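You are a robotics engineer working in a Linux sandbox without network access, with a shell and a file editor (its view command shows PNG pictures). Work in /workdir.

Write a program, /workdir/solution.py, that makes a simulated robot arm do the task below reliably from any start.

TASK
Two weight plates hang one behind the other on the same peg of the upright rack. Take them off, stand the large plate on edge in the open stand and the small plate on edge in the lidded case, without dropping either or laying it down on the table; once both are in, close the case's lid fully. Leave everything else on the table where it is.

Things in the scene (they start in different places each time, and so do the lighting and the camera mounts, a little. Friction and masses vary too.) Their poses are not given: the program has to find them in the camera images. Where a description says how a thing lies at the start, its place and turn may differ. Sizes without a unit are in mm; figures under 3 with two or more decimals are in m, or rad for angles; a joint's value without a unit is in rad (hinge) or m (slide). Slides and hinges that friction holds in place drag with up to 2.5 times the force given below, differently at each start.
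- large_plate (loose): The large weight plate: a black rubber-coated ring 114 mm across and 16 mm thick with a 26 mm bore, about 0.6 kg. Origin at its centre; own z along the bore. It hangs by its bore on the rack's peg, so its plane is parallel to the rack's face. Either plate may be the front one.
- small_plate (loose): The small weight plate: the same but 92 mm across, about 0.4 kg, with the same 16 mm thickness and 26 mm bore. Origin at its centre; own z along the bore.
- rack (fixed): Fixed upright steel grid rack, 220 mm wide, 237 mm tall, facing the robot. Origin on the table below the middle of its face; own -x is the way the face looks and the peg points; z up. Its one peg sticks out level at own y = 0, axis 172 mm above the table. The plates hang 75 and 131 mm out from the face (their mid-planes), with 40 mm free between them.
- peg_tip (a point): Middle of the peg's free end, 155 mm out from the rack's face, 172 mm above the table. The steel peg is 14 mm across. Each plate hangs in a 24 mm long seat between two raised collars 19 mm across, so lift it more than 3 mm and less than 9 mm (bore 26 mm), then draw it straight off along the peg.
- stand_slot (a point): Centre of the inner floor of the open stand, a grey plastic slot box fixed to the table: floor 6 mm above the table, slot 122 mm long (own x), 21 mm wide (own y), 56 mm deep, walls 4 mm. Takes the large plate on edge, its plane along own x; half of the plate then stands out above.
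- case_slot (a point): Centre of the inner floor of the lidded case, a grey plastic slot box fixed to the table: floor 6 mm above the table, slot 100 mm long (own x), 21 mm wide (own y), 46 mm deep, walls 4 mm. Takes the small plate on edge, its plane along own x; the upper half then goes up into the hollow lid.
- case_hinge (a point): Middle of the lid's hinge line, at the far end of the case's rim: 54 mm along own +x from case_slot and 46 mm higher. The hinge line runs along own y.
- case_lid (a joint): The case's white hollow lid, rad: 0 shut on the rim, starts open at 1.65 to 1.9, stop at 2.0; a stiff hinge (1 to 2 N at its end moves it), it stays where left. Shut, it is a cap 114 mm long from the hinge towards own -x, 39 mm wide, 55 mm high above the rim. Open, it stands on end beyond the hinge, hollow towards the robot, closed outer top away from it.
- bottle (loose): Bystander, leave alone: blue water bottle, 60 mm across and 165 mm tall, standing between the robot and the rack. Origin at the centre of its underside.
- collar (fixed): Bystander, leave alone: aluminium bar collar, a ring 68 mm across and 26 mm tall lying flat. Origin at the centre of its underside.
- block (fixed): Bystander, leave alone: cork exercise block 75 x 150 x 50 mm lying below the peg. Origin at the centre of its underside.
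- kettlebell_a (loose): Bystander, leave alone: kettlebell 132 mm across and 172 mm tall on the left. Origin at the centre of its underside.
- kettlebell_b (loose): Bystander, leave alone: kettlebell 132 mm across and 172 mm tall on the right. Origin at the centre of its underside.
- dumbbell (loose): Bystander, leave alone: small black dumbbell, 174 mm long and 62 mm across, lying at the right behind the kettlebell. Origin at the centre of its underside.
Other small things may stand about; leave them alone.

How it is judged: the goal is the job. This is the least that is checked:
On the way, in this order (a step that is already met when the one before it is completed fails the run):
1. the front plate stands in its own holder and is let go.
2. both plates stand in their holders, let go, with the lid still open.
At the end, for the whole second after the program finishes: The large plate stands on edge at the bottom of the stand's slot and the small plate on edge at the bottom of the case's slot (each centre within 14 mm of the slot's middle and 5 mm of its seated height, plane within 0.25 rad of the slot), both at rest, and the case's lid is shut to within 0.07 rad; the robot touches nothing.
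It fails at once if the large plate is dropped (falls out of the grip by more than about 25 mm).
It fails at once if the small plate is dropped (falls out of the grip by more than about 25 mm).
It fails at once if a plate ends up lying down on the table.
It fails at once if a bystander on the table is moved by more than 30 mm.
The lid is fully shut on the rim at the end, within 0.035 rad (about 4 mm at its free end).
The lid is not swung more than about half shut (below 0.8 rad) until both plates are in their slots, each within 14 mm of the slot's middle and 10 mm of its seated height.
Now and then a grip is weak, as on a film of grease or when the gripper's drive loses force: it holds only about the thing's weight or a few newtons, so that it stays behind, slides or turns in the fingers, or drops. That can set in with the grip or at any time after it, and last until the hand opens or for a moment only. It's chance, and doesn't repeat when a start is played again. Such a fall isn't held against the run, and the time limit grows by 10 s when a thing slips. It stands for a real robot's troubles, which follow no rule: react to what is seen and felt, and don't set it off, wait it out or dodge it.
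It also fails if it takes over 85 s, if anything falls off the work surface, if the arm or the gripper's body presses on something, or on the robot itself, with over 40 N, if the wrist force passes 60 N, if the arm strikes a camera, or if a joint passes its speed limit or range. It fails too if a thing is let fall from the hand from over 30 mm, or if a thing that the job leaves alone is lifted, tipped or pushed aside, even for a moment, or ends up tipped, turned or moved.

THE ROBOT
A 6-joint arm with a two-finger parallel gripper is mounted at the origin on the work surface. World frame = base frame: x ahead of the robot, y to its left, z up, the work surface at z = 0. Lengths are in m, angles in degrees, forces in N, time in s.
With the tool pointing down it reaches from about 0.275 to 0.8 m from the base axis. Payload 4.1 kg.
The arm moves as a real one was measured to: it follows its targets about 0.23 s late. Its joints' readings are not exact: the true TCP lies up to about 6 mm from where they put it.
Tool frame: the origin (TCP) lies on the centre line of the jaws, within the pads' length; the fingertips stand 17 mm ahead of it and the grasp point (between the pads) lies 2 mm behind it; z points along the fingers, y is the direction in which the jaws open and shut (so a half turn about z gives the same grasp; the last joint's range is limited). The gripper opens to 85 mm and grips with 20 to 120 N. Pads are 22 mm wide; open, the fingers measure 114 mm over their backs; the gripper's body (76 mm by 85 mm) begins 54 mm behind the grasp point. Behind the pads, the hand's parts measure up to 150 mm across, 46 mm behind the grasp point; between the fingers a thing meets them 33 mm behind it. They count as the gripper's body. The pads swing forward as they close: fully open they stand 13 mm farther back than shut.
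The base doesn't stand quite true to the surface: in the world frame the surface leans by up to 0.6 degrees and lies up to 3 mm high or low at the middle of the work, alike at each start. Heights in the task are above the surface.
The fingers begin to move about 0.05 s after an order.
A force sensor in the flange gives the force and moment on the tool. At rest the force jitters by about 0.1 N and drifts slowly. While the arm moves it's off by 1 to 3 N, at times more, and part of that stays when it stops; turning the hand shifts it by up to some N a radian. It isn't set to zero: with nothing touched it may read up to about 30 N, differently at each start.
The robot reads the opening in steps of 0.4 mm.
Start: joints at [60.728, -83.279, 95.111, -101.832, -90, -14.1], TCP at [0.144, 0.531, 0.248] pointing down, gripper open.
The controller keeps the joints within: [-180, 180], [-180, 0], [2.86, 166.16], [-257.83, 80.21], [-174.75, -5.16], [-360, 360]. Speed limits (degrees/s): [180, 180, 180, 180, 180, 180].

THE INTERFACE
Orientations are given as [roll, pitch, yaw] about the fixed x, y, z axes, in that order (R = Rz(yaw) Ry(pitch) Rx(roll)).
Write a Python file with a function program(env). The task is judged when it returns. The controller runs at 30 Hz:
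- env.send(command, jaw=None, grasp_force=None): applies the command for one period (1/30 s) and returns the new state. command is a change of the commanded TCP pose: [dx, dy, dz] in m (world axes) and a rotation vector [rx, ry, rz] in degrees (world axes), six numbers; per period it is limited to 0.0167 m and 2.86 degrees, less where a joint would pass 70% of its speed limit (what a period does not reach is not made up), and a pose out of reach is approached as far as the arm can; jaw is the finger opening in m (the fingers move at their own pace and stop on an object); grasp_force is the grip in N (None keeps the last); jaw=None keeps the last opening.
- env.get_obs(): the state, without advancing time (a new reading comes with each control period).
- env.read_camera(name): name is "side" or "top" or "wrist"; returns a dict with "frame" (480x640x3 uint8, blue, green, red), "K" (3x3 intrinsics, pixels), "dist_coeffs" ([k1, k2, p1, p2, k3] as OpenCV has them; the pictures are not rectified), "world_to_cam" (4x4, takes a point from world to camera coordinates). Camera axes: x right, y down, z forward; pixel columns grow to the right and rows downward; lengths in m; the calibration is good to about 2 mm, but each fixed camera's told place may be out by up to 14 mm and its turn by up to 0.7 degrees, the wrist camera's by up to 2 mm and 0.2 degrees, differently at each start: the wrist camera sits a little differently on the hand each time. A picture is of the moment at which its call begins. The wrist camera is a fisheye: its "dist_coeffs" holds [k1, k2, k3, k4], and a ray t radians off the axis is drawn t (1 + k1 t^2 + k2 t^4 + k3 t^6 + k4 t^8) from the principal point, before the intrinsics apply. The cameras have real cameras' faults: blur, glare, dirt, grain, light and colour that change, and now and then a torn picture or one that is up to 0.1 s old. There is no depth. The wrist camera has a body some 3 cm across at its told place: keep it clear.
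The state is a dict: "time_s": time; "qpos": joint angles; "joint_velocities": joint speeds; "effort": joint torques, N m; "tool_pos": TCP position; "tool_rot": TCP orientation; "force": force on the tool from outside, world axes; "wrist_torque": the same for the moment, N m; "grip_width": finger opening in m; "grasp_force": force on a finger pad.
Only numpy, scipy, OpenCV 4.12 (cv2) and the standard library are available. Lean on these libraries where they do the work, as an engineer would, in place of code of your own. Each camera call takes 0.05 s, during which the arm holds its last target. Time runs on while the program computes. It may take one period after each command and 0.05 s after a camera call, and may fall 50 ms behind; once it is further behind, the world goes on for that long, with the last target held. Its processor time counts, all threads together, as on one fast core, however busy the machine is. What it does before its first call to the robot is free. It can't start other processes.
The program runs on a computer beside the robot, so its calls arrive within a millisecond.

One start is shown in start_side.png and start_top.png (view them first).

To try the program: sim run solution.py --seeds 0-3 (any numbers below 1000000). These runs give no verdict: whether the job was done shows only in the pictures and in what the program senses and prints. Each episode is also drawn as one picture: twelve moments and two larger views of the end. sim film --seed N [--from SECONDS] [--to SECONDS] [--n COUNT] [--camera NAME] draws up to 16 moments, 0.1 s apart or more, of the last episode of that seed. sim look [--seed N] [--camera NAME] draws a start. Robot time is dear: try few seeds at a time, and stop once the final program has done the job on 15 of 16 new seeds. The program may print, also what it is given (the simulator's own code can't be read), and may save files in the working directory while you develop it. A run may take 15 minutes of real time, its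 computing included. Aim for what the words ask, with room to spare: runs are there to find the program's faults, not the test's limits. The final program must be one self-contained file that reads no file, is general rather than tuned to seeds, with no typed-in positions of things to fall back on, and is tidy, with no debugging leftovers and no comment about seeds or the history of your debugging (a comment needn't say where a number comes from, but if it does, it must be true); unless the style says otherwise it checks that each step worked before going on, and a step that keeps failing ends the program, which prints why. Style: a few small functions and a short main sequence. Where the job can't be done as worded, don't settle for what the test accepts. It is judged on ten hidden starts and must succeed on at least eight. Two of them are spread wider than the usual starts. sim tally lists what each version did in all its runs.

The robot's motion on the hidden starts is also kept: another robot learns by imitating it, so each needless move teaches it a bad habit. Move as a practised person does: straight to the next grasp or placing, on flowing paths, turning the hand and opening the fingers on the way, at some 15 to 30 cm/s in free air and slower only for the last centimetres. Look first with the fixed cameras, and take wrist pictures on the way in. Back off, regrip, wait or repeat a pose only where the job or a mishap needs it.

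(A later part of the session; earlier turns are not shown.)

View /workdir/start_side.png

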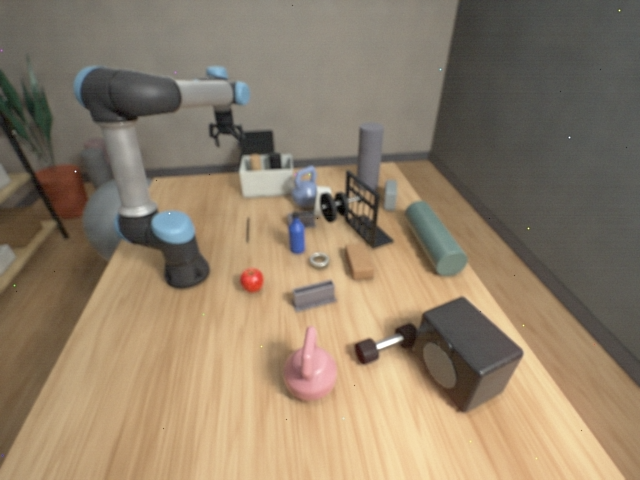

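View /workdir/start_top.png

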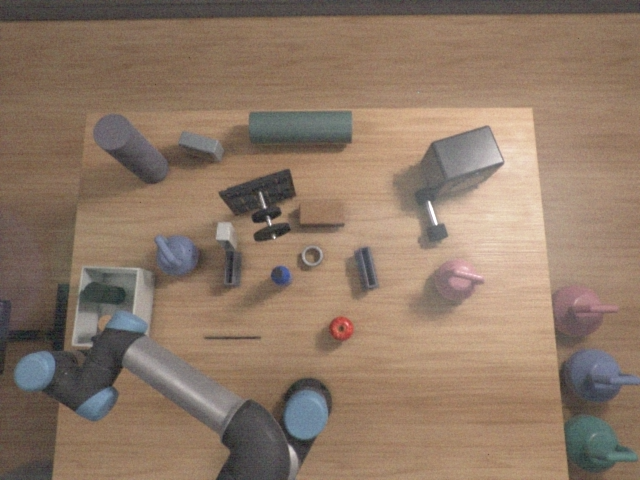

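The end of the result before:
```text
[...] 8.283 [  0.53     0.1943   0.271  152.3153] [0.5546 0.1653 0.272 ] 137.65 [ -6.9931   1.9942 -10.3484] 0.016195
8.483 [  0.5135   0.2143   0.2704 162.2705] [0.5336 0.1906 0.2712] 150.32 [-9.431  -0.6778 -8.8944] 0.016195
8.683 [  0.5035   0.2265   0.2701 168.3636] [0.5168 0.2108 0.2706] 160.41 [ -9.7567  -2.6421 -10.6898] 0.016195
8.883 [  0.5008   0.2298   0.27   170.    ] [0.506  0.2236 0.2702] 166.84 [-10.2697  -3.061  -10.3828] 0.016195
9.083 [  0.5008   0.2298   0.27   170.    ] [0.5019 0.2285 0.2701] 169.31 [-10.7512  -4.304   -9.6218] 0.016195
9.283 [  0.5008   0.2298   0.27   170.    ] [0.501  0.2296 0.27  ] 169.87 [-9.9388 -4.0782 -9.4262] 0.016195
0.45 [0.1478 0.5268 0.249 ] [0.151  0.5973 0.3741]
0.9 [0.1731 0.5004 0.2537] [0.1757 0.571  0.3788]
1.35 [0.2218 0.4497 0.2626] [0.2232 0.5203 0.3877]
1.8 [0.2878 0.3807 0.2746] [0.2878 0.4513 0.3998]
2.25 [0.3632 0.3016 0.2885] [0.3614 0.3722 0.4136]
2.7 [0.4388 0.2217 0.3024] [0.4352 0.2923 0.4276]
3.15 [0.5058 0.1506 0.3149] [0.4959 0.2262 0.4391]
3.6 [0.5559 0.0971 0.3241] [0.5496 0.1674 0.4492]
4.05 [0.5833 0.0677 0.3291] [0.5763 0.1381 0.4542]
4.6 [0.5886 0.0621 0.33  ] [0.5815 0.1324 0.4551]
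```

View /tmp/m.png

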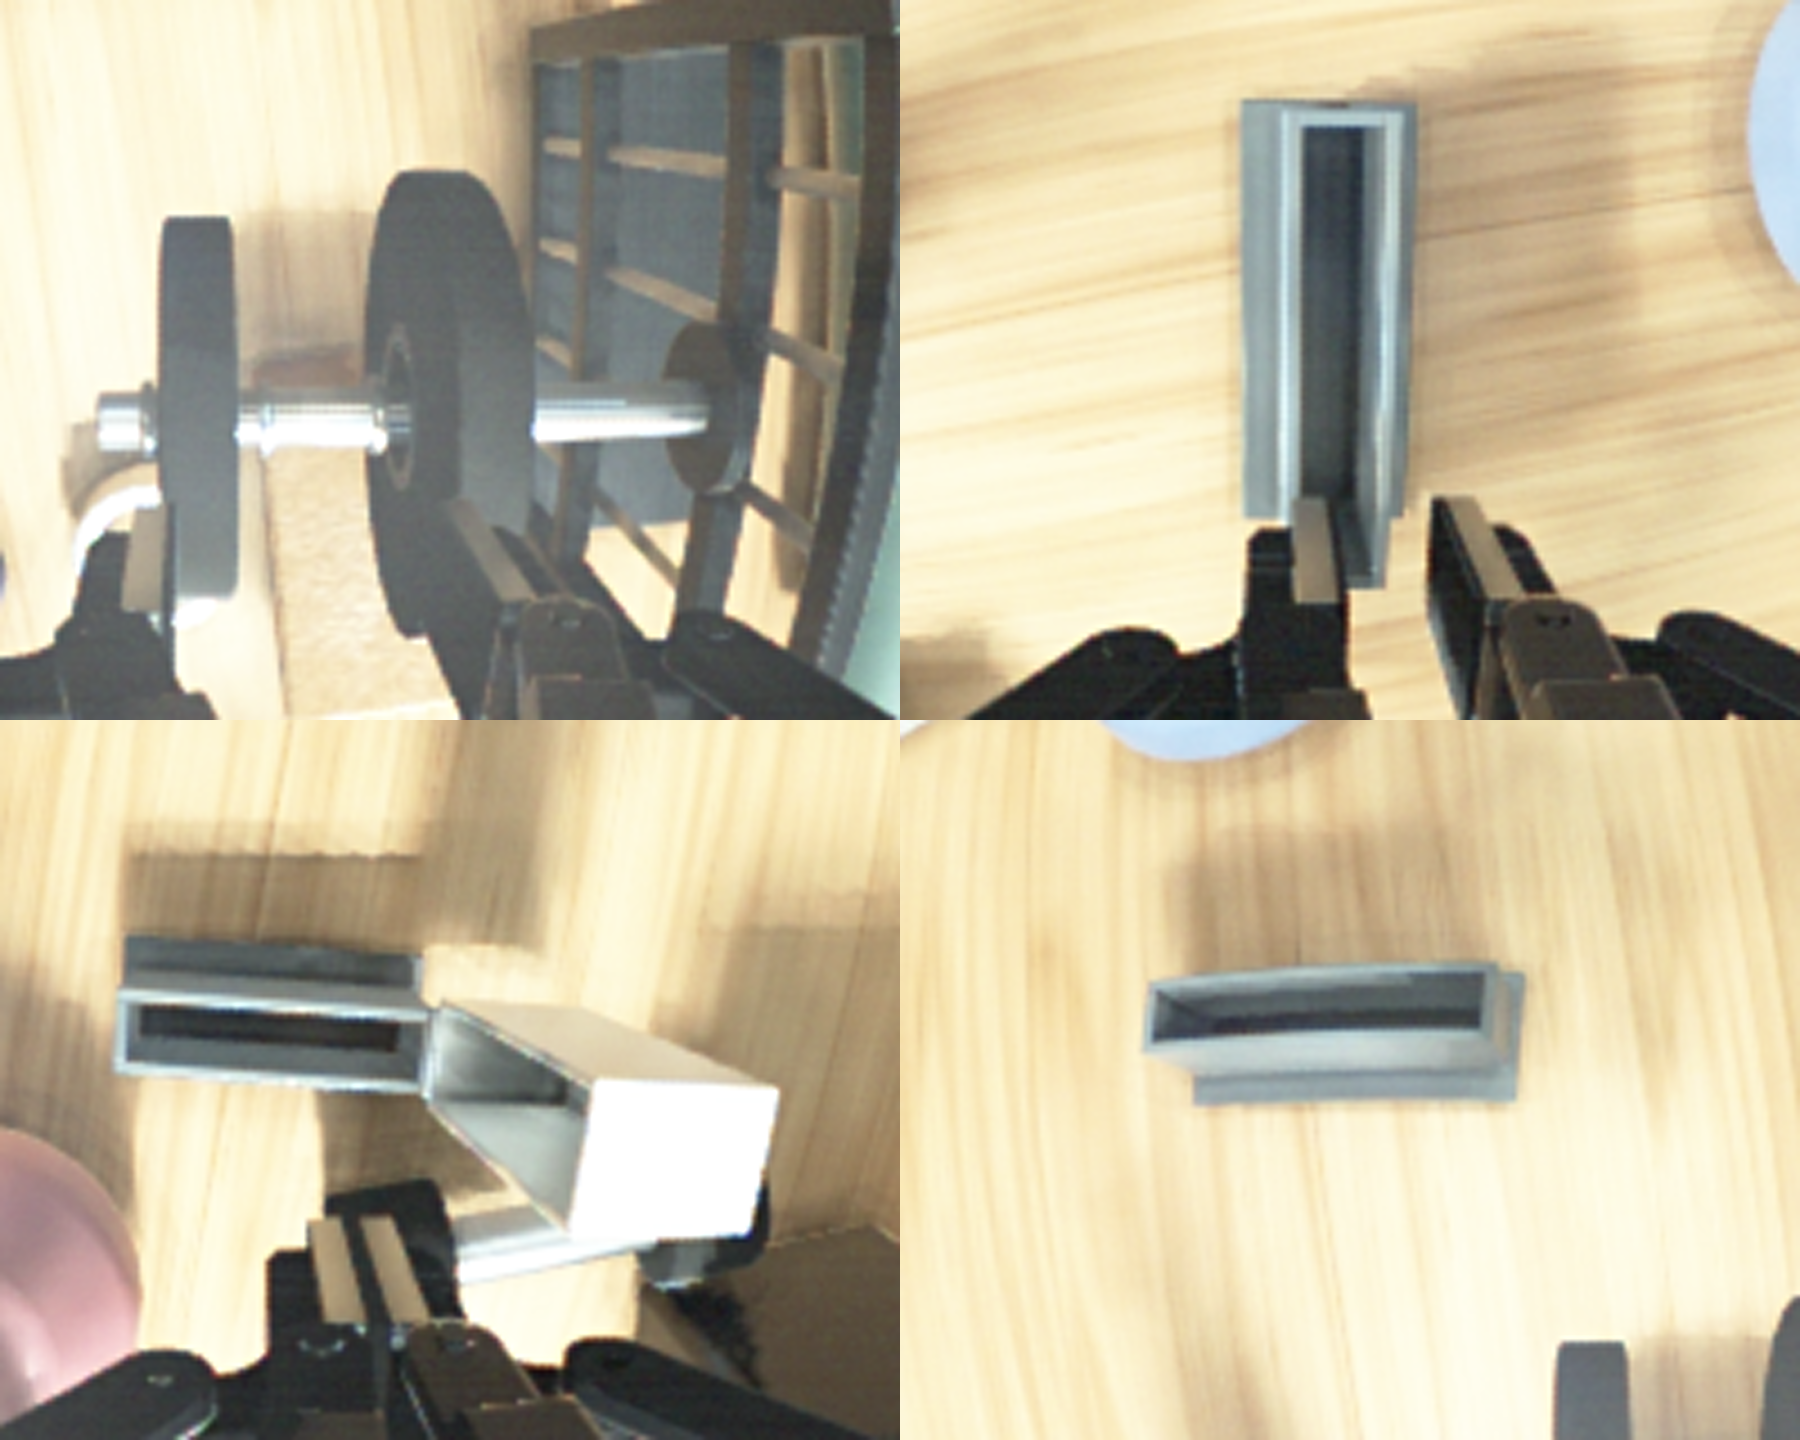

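```bash
cd /workdir; cat > dev/t2.py <<'E'
import pickle,cv2,numpy as np
from scipy.optimize import least_squares
from scipy.signal import lfilter
np.set_printoptions(precision=4,suppress=True,linewidth=150)
log,pics,top=pickle.load(open('dev/data/explore0.pkl','rb'))
t=np.array([o['time_s'] for c,o in log]);c=np.array([c for c,o in log]);p=np.array([o['tool_pos'] for c,o in log])
tt=np.arange(0,t[-1],.002);cc=c[np.clip(np.searchsorted(t-1/30,tt,'right')-1,0,None),:3]
def sim(x):
    d,a,b=x;y=cc-cc[0]
    for tau in(a,b):
        k=np.exp(-.002/tau);y=lfilter([1-k],[1,-k],y,axis=0)
    return (np.stack([np.interp(t-d,tt,y[:,i]) for i in range(3)],1)+cc[0]-p).ravel()
r=least_squares(sim,[.08,.1,.03]);print(r.x,r.fun.std())
s=[p[2] for p in pics if p[0]=='st']
def ray(c,u,v):
    r=cv2.fisheye.undistortPoints(np.array([[[u,v]]],float),c['K'],c['dist_coeffs']).ravel()
    T=np.linalg.inv(c['world_to_cam']);return T[:3,3],T[:3,:3]@[r[0],r[1],1]
def at(c,u,v,z):
    o,d=ray(c,u,v);return o+d*(z-o[2])/d[2]
f=lambda X,Y:((X-900+.5)/4.5-.5+250,(Y+.5)/4.5-.5+160)
P=[at(s[4],*f(*q),z) for q,z in [((1241,100),.006),((1417,102),.006),((1245,517),.006),((1404,517),.006),((1286,110),.062),((1399,111),.062),((1384,588),.062)]]
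print(np.array(P));n=np.linalg.norm
print(n(P[0]-P[1]),n(P[2]-P[3]),n(P[0]-P[2]),n(P[1]-P[3]),n(P[4]-P[5]),n(P[5]-P[6]))
z=lambda im,x,y,w=130,h=130:cv2.resize(im[y:y+h,x:x+w],None,fx=7,fy=7,interpolation=cv2.INTER_CUBIC)
F=lambda im:cv2.cvtColor(np.clip((im[...,2]-.6*im[...,0])*1.4,0,255).astype('u1'),cv2.COLOR_GRAY2BGR)
cv2.imwrite('/tmp/m.png',np.vstack([np.hstack([z(s[7]['frame'],280,175),z(F(s[7]['frame']),280,175)]),np.hstack([z(s[8]['frame'],295,175,170,130)[:,:910],z(F(s[1]['frame']),300,180)])]))
E
python3 dev/t2.py
```

View /tmp/m.png

```text
[0.066  0.1206 0.0578] 0.0002806255040025943
[[0.4259 0.2183 0.006 ]
 [0.4353 0.272  0.006 ]
 [0.5619 0.1949 0.006 ]
 [0.5717 0.2485 0.006 ]
 [0.4312 0.2305 0.062 ]
 [0.4359 0.2586 0.062 ]
 [0.5666 0.236  0.062 ]]
0.05450825216551228 0.054459356839412526 0.13798654027882068 0.13837584874803974 0.028486594143845627 0.13255871610141612
```

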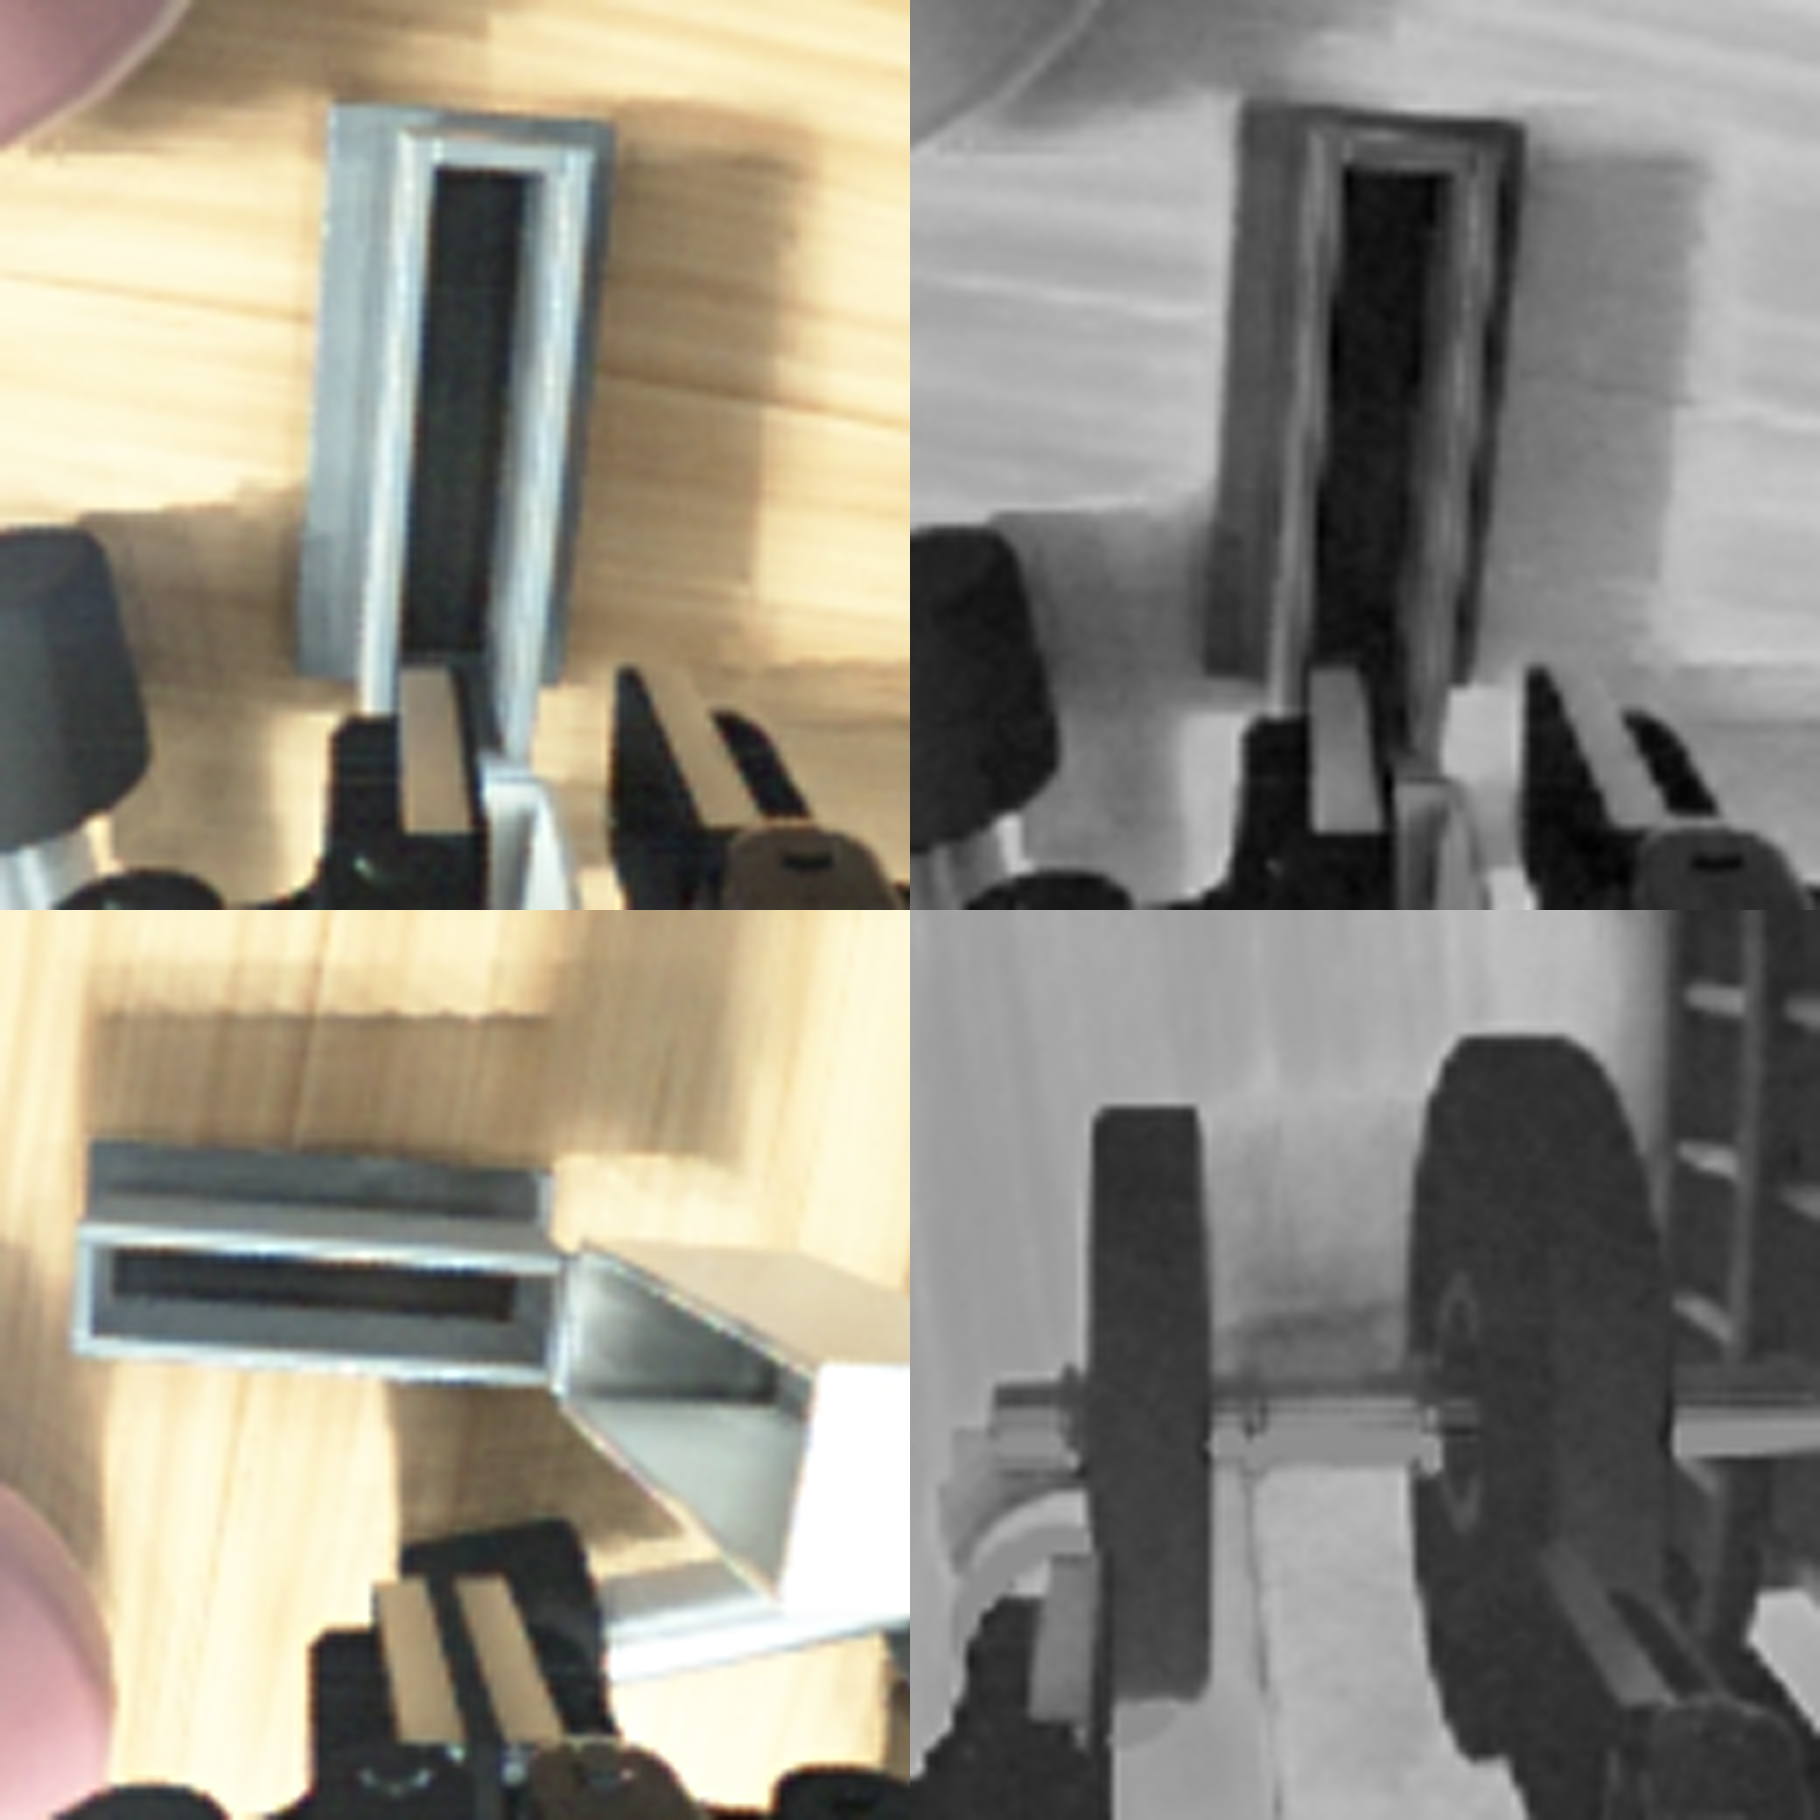

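```bash
cd /workdir; cat > dev/vision.py <<'E'
"""Take two weight plates off a peg, stand each in its holder and shut the case's lid.

The top camera finds the rack and the holders; the wrist camera refines their poses on the
way in by fitting the outlines of their known shapes. A pose is (x, y, z, yaw) in m and rad.
"""
from collections import deque
from itertools import product

import cv2
import numpy as np
from scipy.ndimage import map_coordinates
from scipy.optimize import least_squares
from scipy.spatial.transform import Rotation

cv2.setNumThreads(1)

MM = 1e-3
UP = np.array([0.0, 0.0, 1.0, 0.0])
TURN = np.array([0.0, 0.0, 0.0, 1.0])

RADIUS = {"large": 57 * MM, "small": 46 * MM}
SLOT_LENGTH = {"large": 122 * MM, "small": 100 * MM}
SLOT_DEPTH = {"large": 56 * MM, "small": 46 * MM}
FLOOR = 6 * MM                      # slot floor above the table
SEATS = (131 * MM, 75 * MM)         # front and rear plate, out from the rack's face
PEG_LENGTH = 155 * MM
PEG_PLAY = 6 * MM                   # a hanging plate's centre lies this far below the peg's axis
HANG_HEIGHT = 172 * MM - PEG_PLAY
HINGE = np.array([54, 0, 52]) * MM  # from the table below the case's slot


class Failure(Exception):
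    """A step that cannot be completed."""


# ---------------------------------------------------------------- shapes

def place(points, pose):
    """Points of a thing's own frame, in the frame in which its pose is given."""
    c, s = np.cos(pose[3]), np.sin(pose[3])
    return np.asarray(points) @ np.array([[c, s, 0], [-s, c, 0], [0, 0, 1]]) + pose[:3]


def offset(pose, x=0.0, y=0.0, z=0.0, yaw=0.0):
    """A pose shifted along its own axes, then turned."""
    return np.append(place([x, y, z], pose), pose[3] + yaw)


def box(xs, ys, zs):
    return np.array(list(product(xs, ys, zs))) * MM


def plate_shape(size):
    """A plate on edge about its centre, bore along x."""
    a = np.linspace(0, 2 * np.pi, 60, endpoint=False)
    rim = RADIUS[size] * np.c_[0 * a, np.cos(a), np.sin(a)]
    return np.vstack([rim - [8 * MM, 0, 0], rim + [8 * MM, 0, 0]])


def hanging_plates(order):
    return [plate_shape(size) + [-seat, 0, HANG_HEIGHT] for size, seat in zip(order, SEATS)]


def rack_shape(order):
    return hanging_plates(order) + [box((0, 12), (-110, 110), (0, 237)), box((0, 80), (-110, 110), (0, 8))]


def holder_shape(size):
    """The slot box and the flange it stands on."""
    x, top = SLOT_LENGTH[size] / MM / 2 + 4, (FLOOR + SLOT_DEPTH[size]) / MM
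    return [box((-x, x), (-14.5, 14.5), (0, top)), box((-x - 2, x + 2), (-26.5, 26.5), (0, 6))]


def on_lid(along, above, angle):
    """A point of the lid, given along it from the hinge and above its rim, in the case's frame."""
    c, s = np.cos(angle), np.sin(angle)
    return HINGE + along * np.array([-c, 0, s]) + above * np.array([s, 0, c])


def lid_shape(angle):
    return np.array([on_lid(u, w, angle) + [0, y, 0] for u, y, w in box((0, 114), (-19.5, 19.5), (0, 55))])


# ---------------------------------------------------------------- vision

class View:
    """One picture, as a map in which wood is bright and grey or black things are dark."""

    def __init__(self, shot, fisheye):
        frame = shot["frame"].astype(np.float32)
        self.blue = frame[..., 0]
        self.wood = cv2.GaussianBlur(frame[..., 2] - 0.6 * self.blue, (0, 0), 0.7)
        self.K, self.dist = np.array(shot["K"], float), np.array(shot["dist_coeffs"], float)
        self.to_cam, self.fisheye = np.array(shot["world_to_cam"], float), fisheye

    def in_camera(self, points):
        return points @ self.to_cam[:3, :3].T + self.to_cam[:3, 3]

    def rays(self, points):
        """Undistorted image coordinates, in which straight edges stay straight."""
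        p = self.in_camera(points)
        return p[:, :2] / np.maximum(p[:, 2:], 1e-3)

    def pixels(self, points):
        project = cv2.fisheye.projectPoints if self.fisheye else cv2.projectPoints
        p = self.in_camera(points).reshape(-1, 1, 3)
        return project(p, np.zeros(3), np.zeros(3), self.K, self.dist)[0].reshape(-1, 2)


def match(view, solids, pose, reach):
    """Best correlation of a dark silhouette within reach of a pose: (score, shifted pose)."""
    mid = place(np.vstack(solids).mean(0), pose)
    probe = view.pixels(mid + 0.01 * np.array([[0, 0, 0], [1, 0, 0], [0, 1, 0]]))
    px_per_m = (probe[1:] - probe[0]).T / 0.01
    shapes = [view.pixels(place(s, pose)) for s in solids]
    low = np.floor(np.vstack(shapes).min(0)).astype(int) - 6
    size = np.ceil(np.vstack(shapes).max(0)).astype(int) + 6 - low
    pad = np.ceil(np.abs(px_per_m).max(1) * reach).astype(int)
    a, b = np.maximum(low - pad, 0), np.minimum(low + size + pad, view.wood.shape[::-1])
    if np.any(b - a < size):
        return 0.0, pose
    dark = np.zeros(size[::-1], np.uint8)
    for shape in shapes:
        hull = cv2.convexHull(np.round((shape - low) * 16).astype(np.int32))
        cv2.fillConvexPoly(dark, hull, 255, cv2.LINE_8, 4)
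    near = cv2.dilate(dark, np.ones((9, 9), np.uint8))
    template = cv2.GaussianBlur(-dark.astype(np.float32), (0, 0), 0.8)
    scores = cv2.matchTemplate(view.wood[a[1]:b[1], a[0]:b[0]], template, cv2.TM_CCOEFF_NORMED, mask=near)
    _, score, _, at = cv2.minMaxLoc(np.nan_to_num(scores, posinf=0, neginf=0))
    return score, pose + np.r_[np.linalg.solve(px_per_m, a + at - low), 0, 0]


def search(view, solids, poses, reach):
    return max((match(view, solids, pose, reach) for pose in poses), key=lambda m: m[0])


def polish(view, solids, pose, reach=0.02):
    """Search again close to a rough pose, with finer turns."""
    return search(view, solids, [pose + a * TURN for a in np.radians([-6, -3, 0, 3, 6])], reach)


def sweep(view, solids, xs, ys):
    """The best match in each 0.2 m tile of the table, best first."""
    yaws = np.radians(np.arange(-40, 41, 10))
    found = [search(view, solids, [np.array([x, y, 0, a]) for a in yaws], 0.1) for x, y in product(xs, ys)]
    return sorted(found, key=lambda m: -m[0])


def lid_whiteness(view, pose):
    """How much whiter the place of an open lid's end is than the table around, from -1 to 1."""
    end = np.array([on_lid(114 * MM, w * MM, 1.78) + [0, y * MM, 0] for w in (18, 28, 38) for y in (-8, 0, 8)])
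    around = np.vstack([end + [0, y, 0] for y in (-0.06, 0.06)])
    lid, table = (np.median(map_coordinates(view.blue, view.pixels(place(p, pose)).T[::-1], order=1))
                  for p in (end, around))
    return float(np.clip((lid - table) / 40, -1, 1))


def find_things(view):
    """Plate order, rack pose and holder poses from the top picture, searched over the arm's reach."""
    orders = [("large", "small"), ("small", "large")]
    rough = sweep(view, rack_shape(orders[0]), (0.6, 0.8), (-0.2, 0.0, 0.2))[0][1]
    (rack_score, rack), order = max(((polish(view, rack_shape(o), rough), o) for o in orders), key=lambda m: m[0][0])
    spots = sweep(view, holder_shape("large"), (0.38, 0.58), np.arange(-0.4, 0.41, 0.2))[:6]
    stands = [polish(view, holder_shape("large"), pose) for _, pose in spots]
    cases = [polish(view, holder_shape("small"), pose) for _, pose in spots]
    stands = [(score - 0.1 * max(lid_whiteness(view, offset(pose, x=11*MM)), 0), pose) for score, pose in stands]
    cases = [(score + 0.1 * lid_whiteness(view, pose), pose) for score, pose in cases]
    pairs = [(s, c) for s, c in product(stands, cases) if np.linalg.norm(s[1][:2] - c[1][:2]) > 0.1]
    pairs.sort(key=lambda p: -p[0][0] - p[1][0])
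    stand, case = pairs[0]
    second=[p for p in pairs if np.linalg.norm(p[0][1][:2]-stand[1][:2])>.05 or np.linalg.norm(p[1][1][:2]-case[1][:2])>.05]
    print(np.round([rack_score,stand[0],case[0],stand[0]+case[0]-second[0][0][0]-second[0][1][0],rack_score-polish(view,rack_shape(order[::-1]),rough)[0]],3),end=' ')
    return order, rack, {"large": stand[1], "small": case[1]}
E
cat > dev/t3.py <<'E'
import sys,time,pickle,glob;sys.path.insert(0,'dev')
from vision import *
np.set_printoptions(precision=3,suppress=True,linewidth=170)
cal=pickle.load(open(sorted(glob.glob('dev/data/g_*'))[0],'rb'))['top'][0]
out=[]
for i in range(60):
    im=cv2.imread(f'dev/looks/top_{i}.png');v=View(dict(cal,frame=im),False)
    print(i,end=' ');t=time.process_time();order,rack,h=find_things(v)
    print(order[0],rack[[0,1,3]],h['large'][[0,1,3]],h['small'][[0,1,3]],round(time.process_time()-t,2))
    for sol,p,c in((rack_shape(order),rack,(0,255,0)),(holder_shape('large'),h['large'],(0,0,255)),(holder_shape('small')+[lid_shape(1.78)],h['small'],(255,0,0))):
        for s in sol:cv2.polylines(im,[cv2.convexHull(v.pixels(place(s,p)).round().astype('i4'))],True,c,1)
    out.append(im[130:330,150:480])
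for k in(0,1):cv2.imwrite(f'/tmp/m{k}.png',np.vstack([np.hstack(out[i:i+5]) for i in range(30*k,30*k+30,5)]))
E
python3 dev/t3.py
```

View /tmp/m0.png

View /tmp/m1.png

```text
0 [0.865 0.864 0.926 0.238 0.057] small [ 0.715  0.049 -0.122] [ 0.503  0.235 -0.175] [ 0.491 -0.341  0.052] 0.51
1 [0.901 0.901 0.977 0.106 0.075] small [ 0.663 -0.112 -0.349] [ 0.404 -0.16  -0.227] [ 0.373  0.194 -0.105] 0.51
2 [0.897 0.868 0.949 0.186 0.06 ] small [ 0.695 -0.051  0.122] [ 0.47   0.204 -0.122] [ 0.44  -0.206  0.279] 0.5
3 [0.866 0.868 0.955 0.234 0.043] small [ 0.721  0.031 -0.122] [0.495 0.189 0.07 ] [ 0.493 -0.157  0.052] 0.5
4 [0.884 0.815 0.965 0.138 0.039] large [ 0.701  0.016 -0.297] [ 0.383 -0.301 -0.401] [0.521 0.271 0.122] 0.49
5 [0.914 0.842 0.98  0.047 0.066] small [ 0.689 -0.142 -0.471] [ 0.457 -0.296  0.297] [ 0.486  0.233 -0.227] 0.5
6 [0.838 0.9   0.96  0.195 0.081] small [ 0.696 -0.008  0.227] [0.5   0.235 0.175] [ 0.378 -0.27   0.227] 0.5
7 [0.839 0.858 0.95  0.191 0.043] large [ 0.705 -0.057 -0.576] [ 0.507 -0.252 -0.122] [ 0.506  0.222 -0.105] 0.49
8 [0.827 0.883 0.954 0.276 0.037] small [0.681 0.01  0.175] [ 0.425  0.21  -0.297] [ 0.455 -0.239 -0.297] 0.49
9 [0.892 0.887 0.954 0.253 0.081] small [ 0.693  0.007 -0.052] [ 0.357 -0.328  0.052] [ 0.46   0.207 -0.105] 0.49
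10 [0.852 0.843 0.96  0.208 0.053] small [ 0.723  0.097 -0.227] [0.463 0.201 0.175] [ 0.432 -0.282 -0.07 ] 0.5
11 [0.869 0.862 0.897 0.049 0.051] small [ 0.683 -0.039  0.052] [0.445 0.108 0.   ] [ 0.384 -0.187  0.052] 0.49
12 [0.894 0.872 0.968 0.182 0.05 ] large [0.653 0.162 0.349] [ 0.376 -0.329 -0.07 ] [ 0.449  0.274 -0.175] 0.5
13 [0.883 0.881 0.981 0.174 0.06 ] large [ 0.711 -0.072 -0.297] [ 0.418  0.29  -0.052] [ 0.423 -0.362  0.279] 0.48
14 [0.882 0.782 0.906 0.207 0.049] small [ 0.731 -0.044 -0.227] [ 0.49  -0.327 -0.052] [0.475 0.287 0.244] 0.48
15 [0.831 0.851 0.987 0.2   0.045] large [ 0.724 -0.069 -0.349] [0.391 0.264 0.297] [ 0.486 -0.196 -0.052] 0.48
16 [0.894 0.864 0.963 0.072 0.061] large [ 0.68  -0.143 -0.227] [ 0.452 -0.27  -0.122] [0.499 0.186 0.244] 0.49
17 [0.84  0.886 0.947 0.164 0.068] large [0.718 0.041 0.297] [ 0.426 -0.253  0.122] [ 0.455  0.153 -0.349] 0.49
18 [0.856 0.875 0.944 0.201 0.037] large [ 0.728 -0.121  0.122] [ 0.373 -0.326  0.052] [0.543 0.196 0.175] 0.47
19 [0.885 0.787 0.973 0.227 0.044] large [ 0.7    0.048 -0.175] [ 0.363 -0.331  0.122] [0.481 0.336 0.07 ] 0.48
20 [0.85  0.843 0.97  0.244 0.045] large [0.74  0.04  0.122] [ 0.34  -0.333 -0.175] [0.354 0.289 0.227] 0.48
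21 [0.891 0.762 0.951 0.005 0.066] small [ 0.701  0.026 -0.052] [0.35  0.37  0.349] [ 0.467 -0.136  0.401] 0.49
22 [0.83  0.911 0.952 0.172 0.103] small [ 0.734  0.031 -0.052] [ 0.477  0.249 -0.297] [ 0.422 -0.177  0.105] 0.48
23 [0.84  0.84  0.922 0.171 0.036] small [ 0.716 -0.032  0.   ] [ 0.455 -0.156  0.227] [ 0.459  0.182 -0.175] 0.48
24 [0.828 0.884 0.923 0.18  0.055] large [0.625 0.017 0.297] [ 0.386 -0.213  0.122] [ 0.402  0.187 -0.122] 0.48
25 [0.865 0.839 0.951 0.083 0.079] small [ 0.706 -0.095  0.227] [ 0.406 -0.284 -0.279] [ 0.518  0.144 -0.105] 0.48
26 [0.812 0.859 0.936 0.122 0.051] large [ 0.7   -0.17   0.175] [ 0.435  0.312 -0.227] [ 0.345 -0.303 -0.175] 0.48
27 [0.842 0.802 0.959 0.143 0.043] large [ 0.733 -0.078 -0.122] [ 0.481 -0.238 -0.175] [0.468 0.166 0.175] 0.47
28 [0.858 0.857 0.91  0.145 0.076] small [ 0.646 -0.062 -0.122] [ 0.4   -0.179  0.227] [0.403 0.295 0.052] 0.47
29 [0.808 0.822 0.949 0.191 0.044] large [ 0.681 -0.104 -0.471] [0.476 0.22  0.052] [ 0.389 -0.314 -0.227] 0.47
30 [0.891 0.89  0.959 0.156 0.049] large [ 0.686 -0.039 -0.297] [ 0.431 -0.321 -0.052] [ 0.394  0.251 -0.052] 0.47
31 [0.9   0.868 0.926 0.233 0.039] small [0.68  0.08  0.227] [ 0.436  0.277 -0.175] [ 0.472 -0.333 -0.122] 0.47
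32 [0.84  0.814 0.907 0.192 0.073] small [ 0.657 -0.112 -0.401] [ 0.383 -0.31   0.122] [ 0.481  0.268 -0.227] 0.48
33 [0.899 0.895 0.949 0.29  0.07 ] small [ 0.717 -0.092 -0.052] [ 0.455 -0.143 -0.349] [ 0.466  0.214 -0.052] 0.48
34 [0.805 0.892 0.95  0.221 0.058] large [0.707 0.007 0.   ] [ 0.491  0.288 -0.244] [ 0.391 -0.245  0.227] 0.48
35 [0.858 0.85  0.955 0.227 0.064] large [0.632 0.058 0.175] [ 0.388  0.254 -0.349] [ 0.39  -0.172  0.   ] 0.48
36 [0.874 0.871 0.934 0.167 0.07 ] large [0.728 0.074 0.175] [ 0.419  0.318 -0.279] [ 0.344 -0.24  -0.07 ] 0.49
37 [0.761 0.819 0.954 0.129 0.082] small [ 0.718 -0.044  0.175] [ 0.542 -0.211 -0.227] [0.372 0.273 0.227] 0.49
38 [0.875 0.864 0.851 0.096 0.054] large [0.678 0.016 0.227] [ 0.367  0.308 -0.122] [ 0.416 -0.364 -0.297] 0.48
39 [0.868 0.767 0.94  0.126 0.035] large [0.698 0.086 0.   ] [ 0.413 -0.173 -0.227] [ 0.433  0.283 -0.175] 0.48
40 [0.89  0.828 0.948 0.152 0.036] large [ 0.663 -0.01   0.122] [0.481 0.34  0.052] [ 0.433 -0.35   0.175] 0.48
41 [0.921 0.883 0.947 0.224 0.072] small [0.687 0.104 0.122] [0.431 0.207 0.052] [ 0.422 -0.285  0.105] 0.49
42 [0.868 0.888 0.953 0.219 0.047] small [ 0.682 -0.062 -0.175] [0.428 0.296 0.07 ] [ 0.468 -0.236  0.175] 0.49
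43 [0.88  0.847 0.961 0.211 0.056] large [ 0.696 -0.095 -0.227] [ 0.482 -0.211 -0.122] [0.521 0.351 0.07 ] 0.48
44 [0.818 0.843 0.937 0.141 0.019] large [ 0.617 -0.142 -0.349] [ 0.38  -0.308  0.175] [0.375 0.235 0.07 ] 0.48
45 [0.893 0.826 0.933 0.064 0.052] large [ 0.706 -0.117  0.052] [ 0.346 -0.278  0.175] [ 0.557  0.303 -0.052] 0.47
46 [0.855 0.828 0.925 0.205 0.037] large [ 0.711 -0.071 -0.454] [ 0.446 -0.335 -0.07 ] [0.542 0.17  0.175] 0.47
47 [0.866 0.887 0.938 0.192 0.073] small [ 0.738  0.07  -0.052] [0.49  0.242 0.052] [ 0.427 -0.34   0.279] 0.47
48 [0.769 0.856 0.898 0.196 0.062] large [ 0.664 -0.167 -0.75 ] [ 0.493  0.227 -0.122] [ 0.35  -0.324  0.175] 0.48
49 [0.893 0.826 0.953 0.153 0.058] small [ 0.692 -0.126 -0.122] [ 0.365 -0.26   0.122] [0.406 0.295 0.07 ] 0.47
50 [0.865 0.882 0.934 0.288 0.038] small [ 0.733  0.102 -0.105] [ 0.505 -0.12  -0.244] [ 0.413  0.232 -0.297] 0.48
51 [0.826 0.851 0.91  0.174 0.059] small [ 0.647 -0.149 -0.524] [ 0.492 -0.196 -0.297] [ 0.462  0.268 -0.052] 0.47
52 [0.845 0.89  0.95  0.271 0.05 ] large [ 0.667 -0.065 -0.175] [0.449 0.156 0.227] [ 0.438 -0.19   0.105] 0.48
53 [0.87  0.833 0.926 0.205 0.05 ] large [0.718 0.141 0.401] [0.428 0.197 0.07 ] [ 0.459 -0.213 -0.244] 0.49
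54 [0.825 0.824 0.901 0.213 0.074] small [ 0.656 -0.03  -0.227] [ 0.351 -0.313 -0.244] [0.432 0.328 0.122] 0.48
55 [0.848 0.838 0.947 0.096 0.038] small [0.725 0.068 0.401] [ 0.46  -0.116 -0.244] [ 0.439  0.162 -0.279] 0.49
56 [0.834 0.912 0.958 0.3   0.045] small [ 0.701 -0.129  0.052] [ 0.486 -0.163  0.227] [ 0.448  0.316 -0.105] 0.47
57 [0.875 0.831 0.929 0.163 0.084] small [ 0.697 -0.074 -0.471] [ 0.4    0.238 -0.401] [ 0.405 -0.214  0.122] 0.49
58 [0.911 0.831 0.95  0.096 0.086] small [0.646 0.116 0.07 ] [ 0.317 -0.27  -0.297] [ 0.401  0.333 -0.175] 0.49
59 [0.917 0.768 0.921 0.155 0.082] small [0.681 0.086 0.576] [0.405 0.168 0.   ] [ 0.528 -0.256 -0.244] 0.49
```

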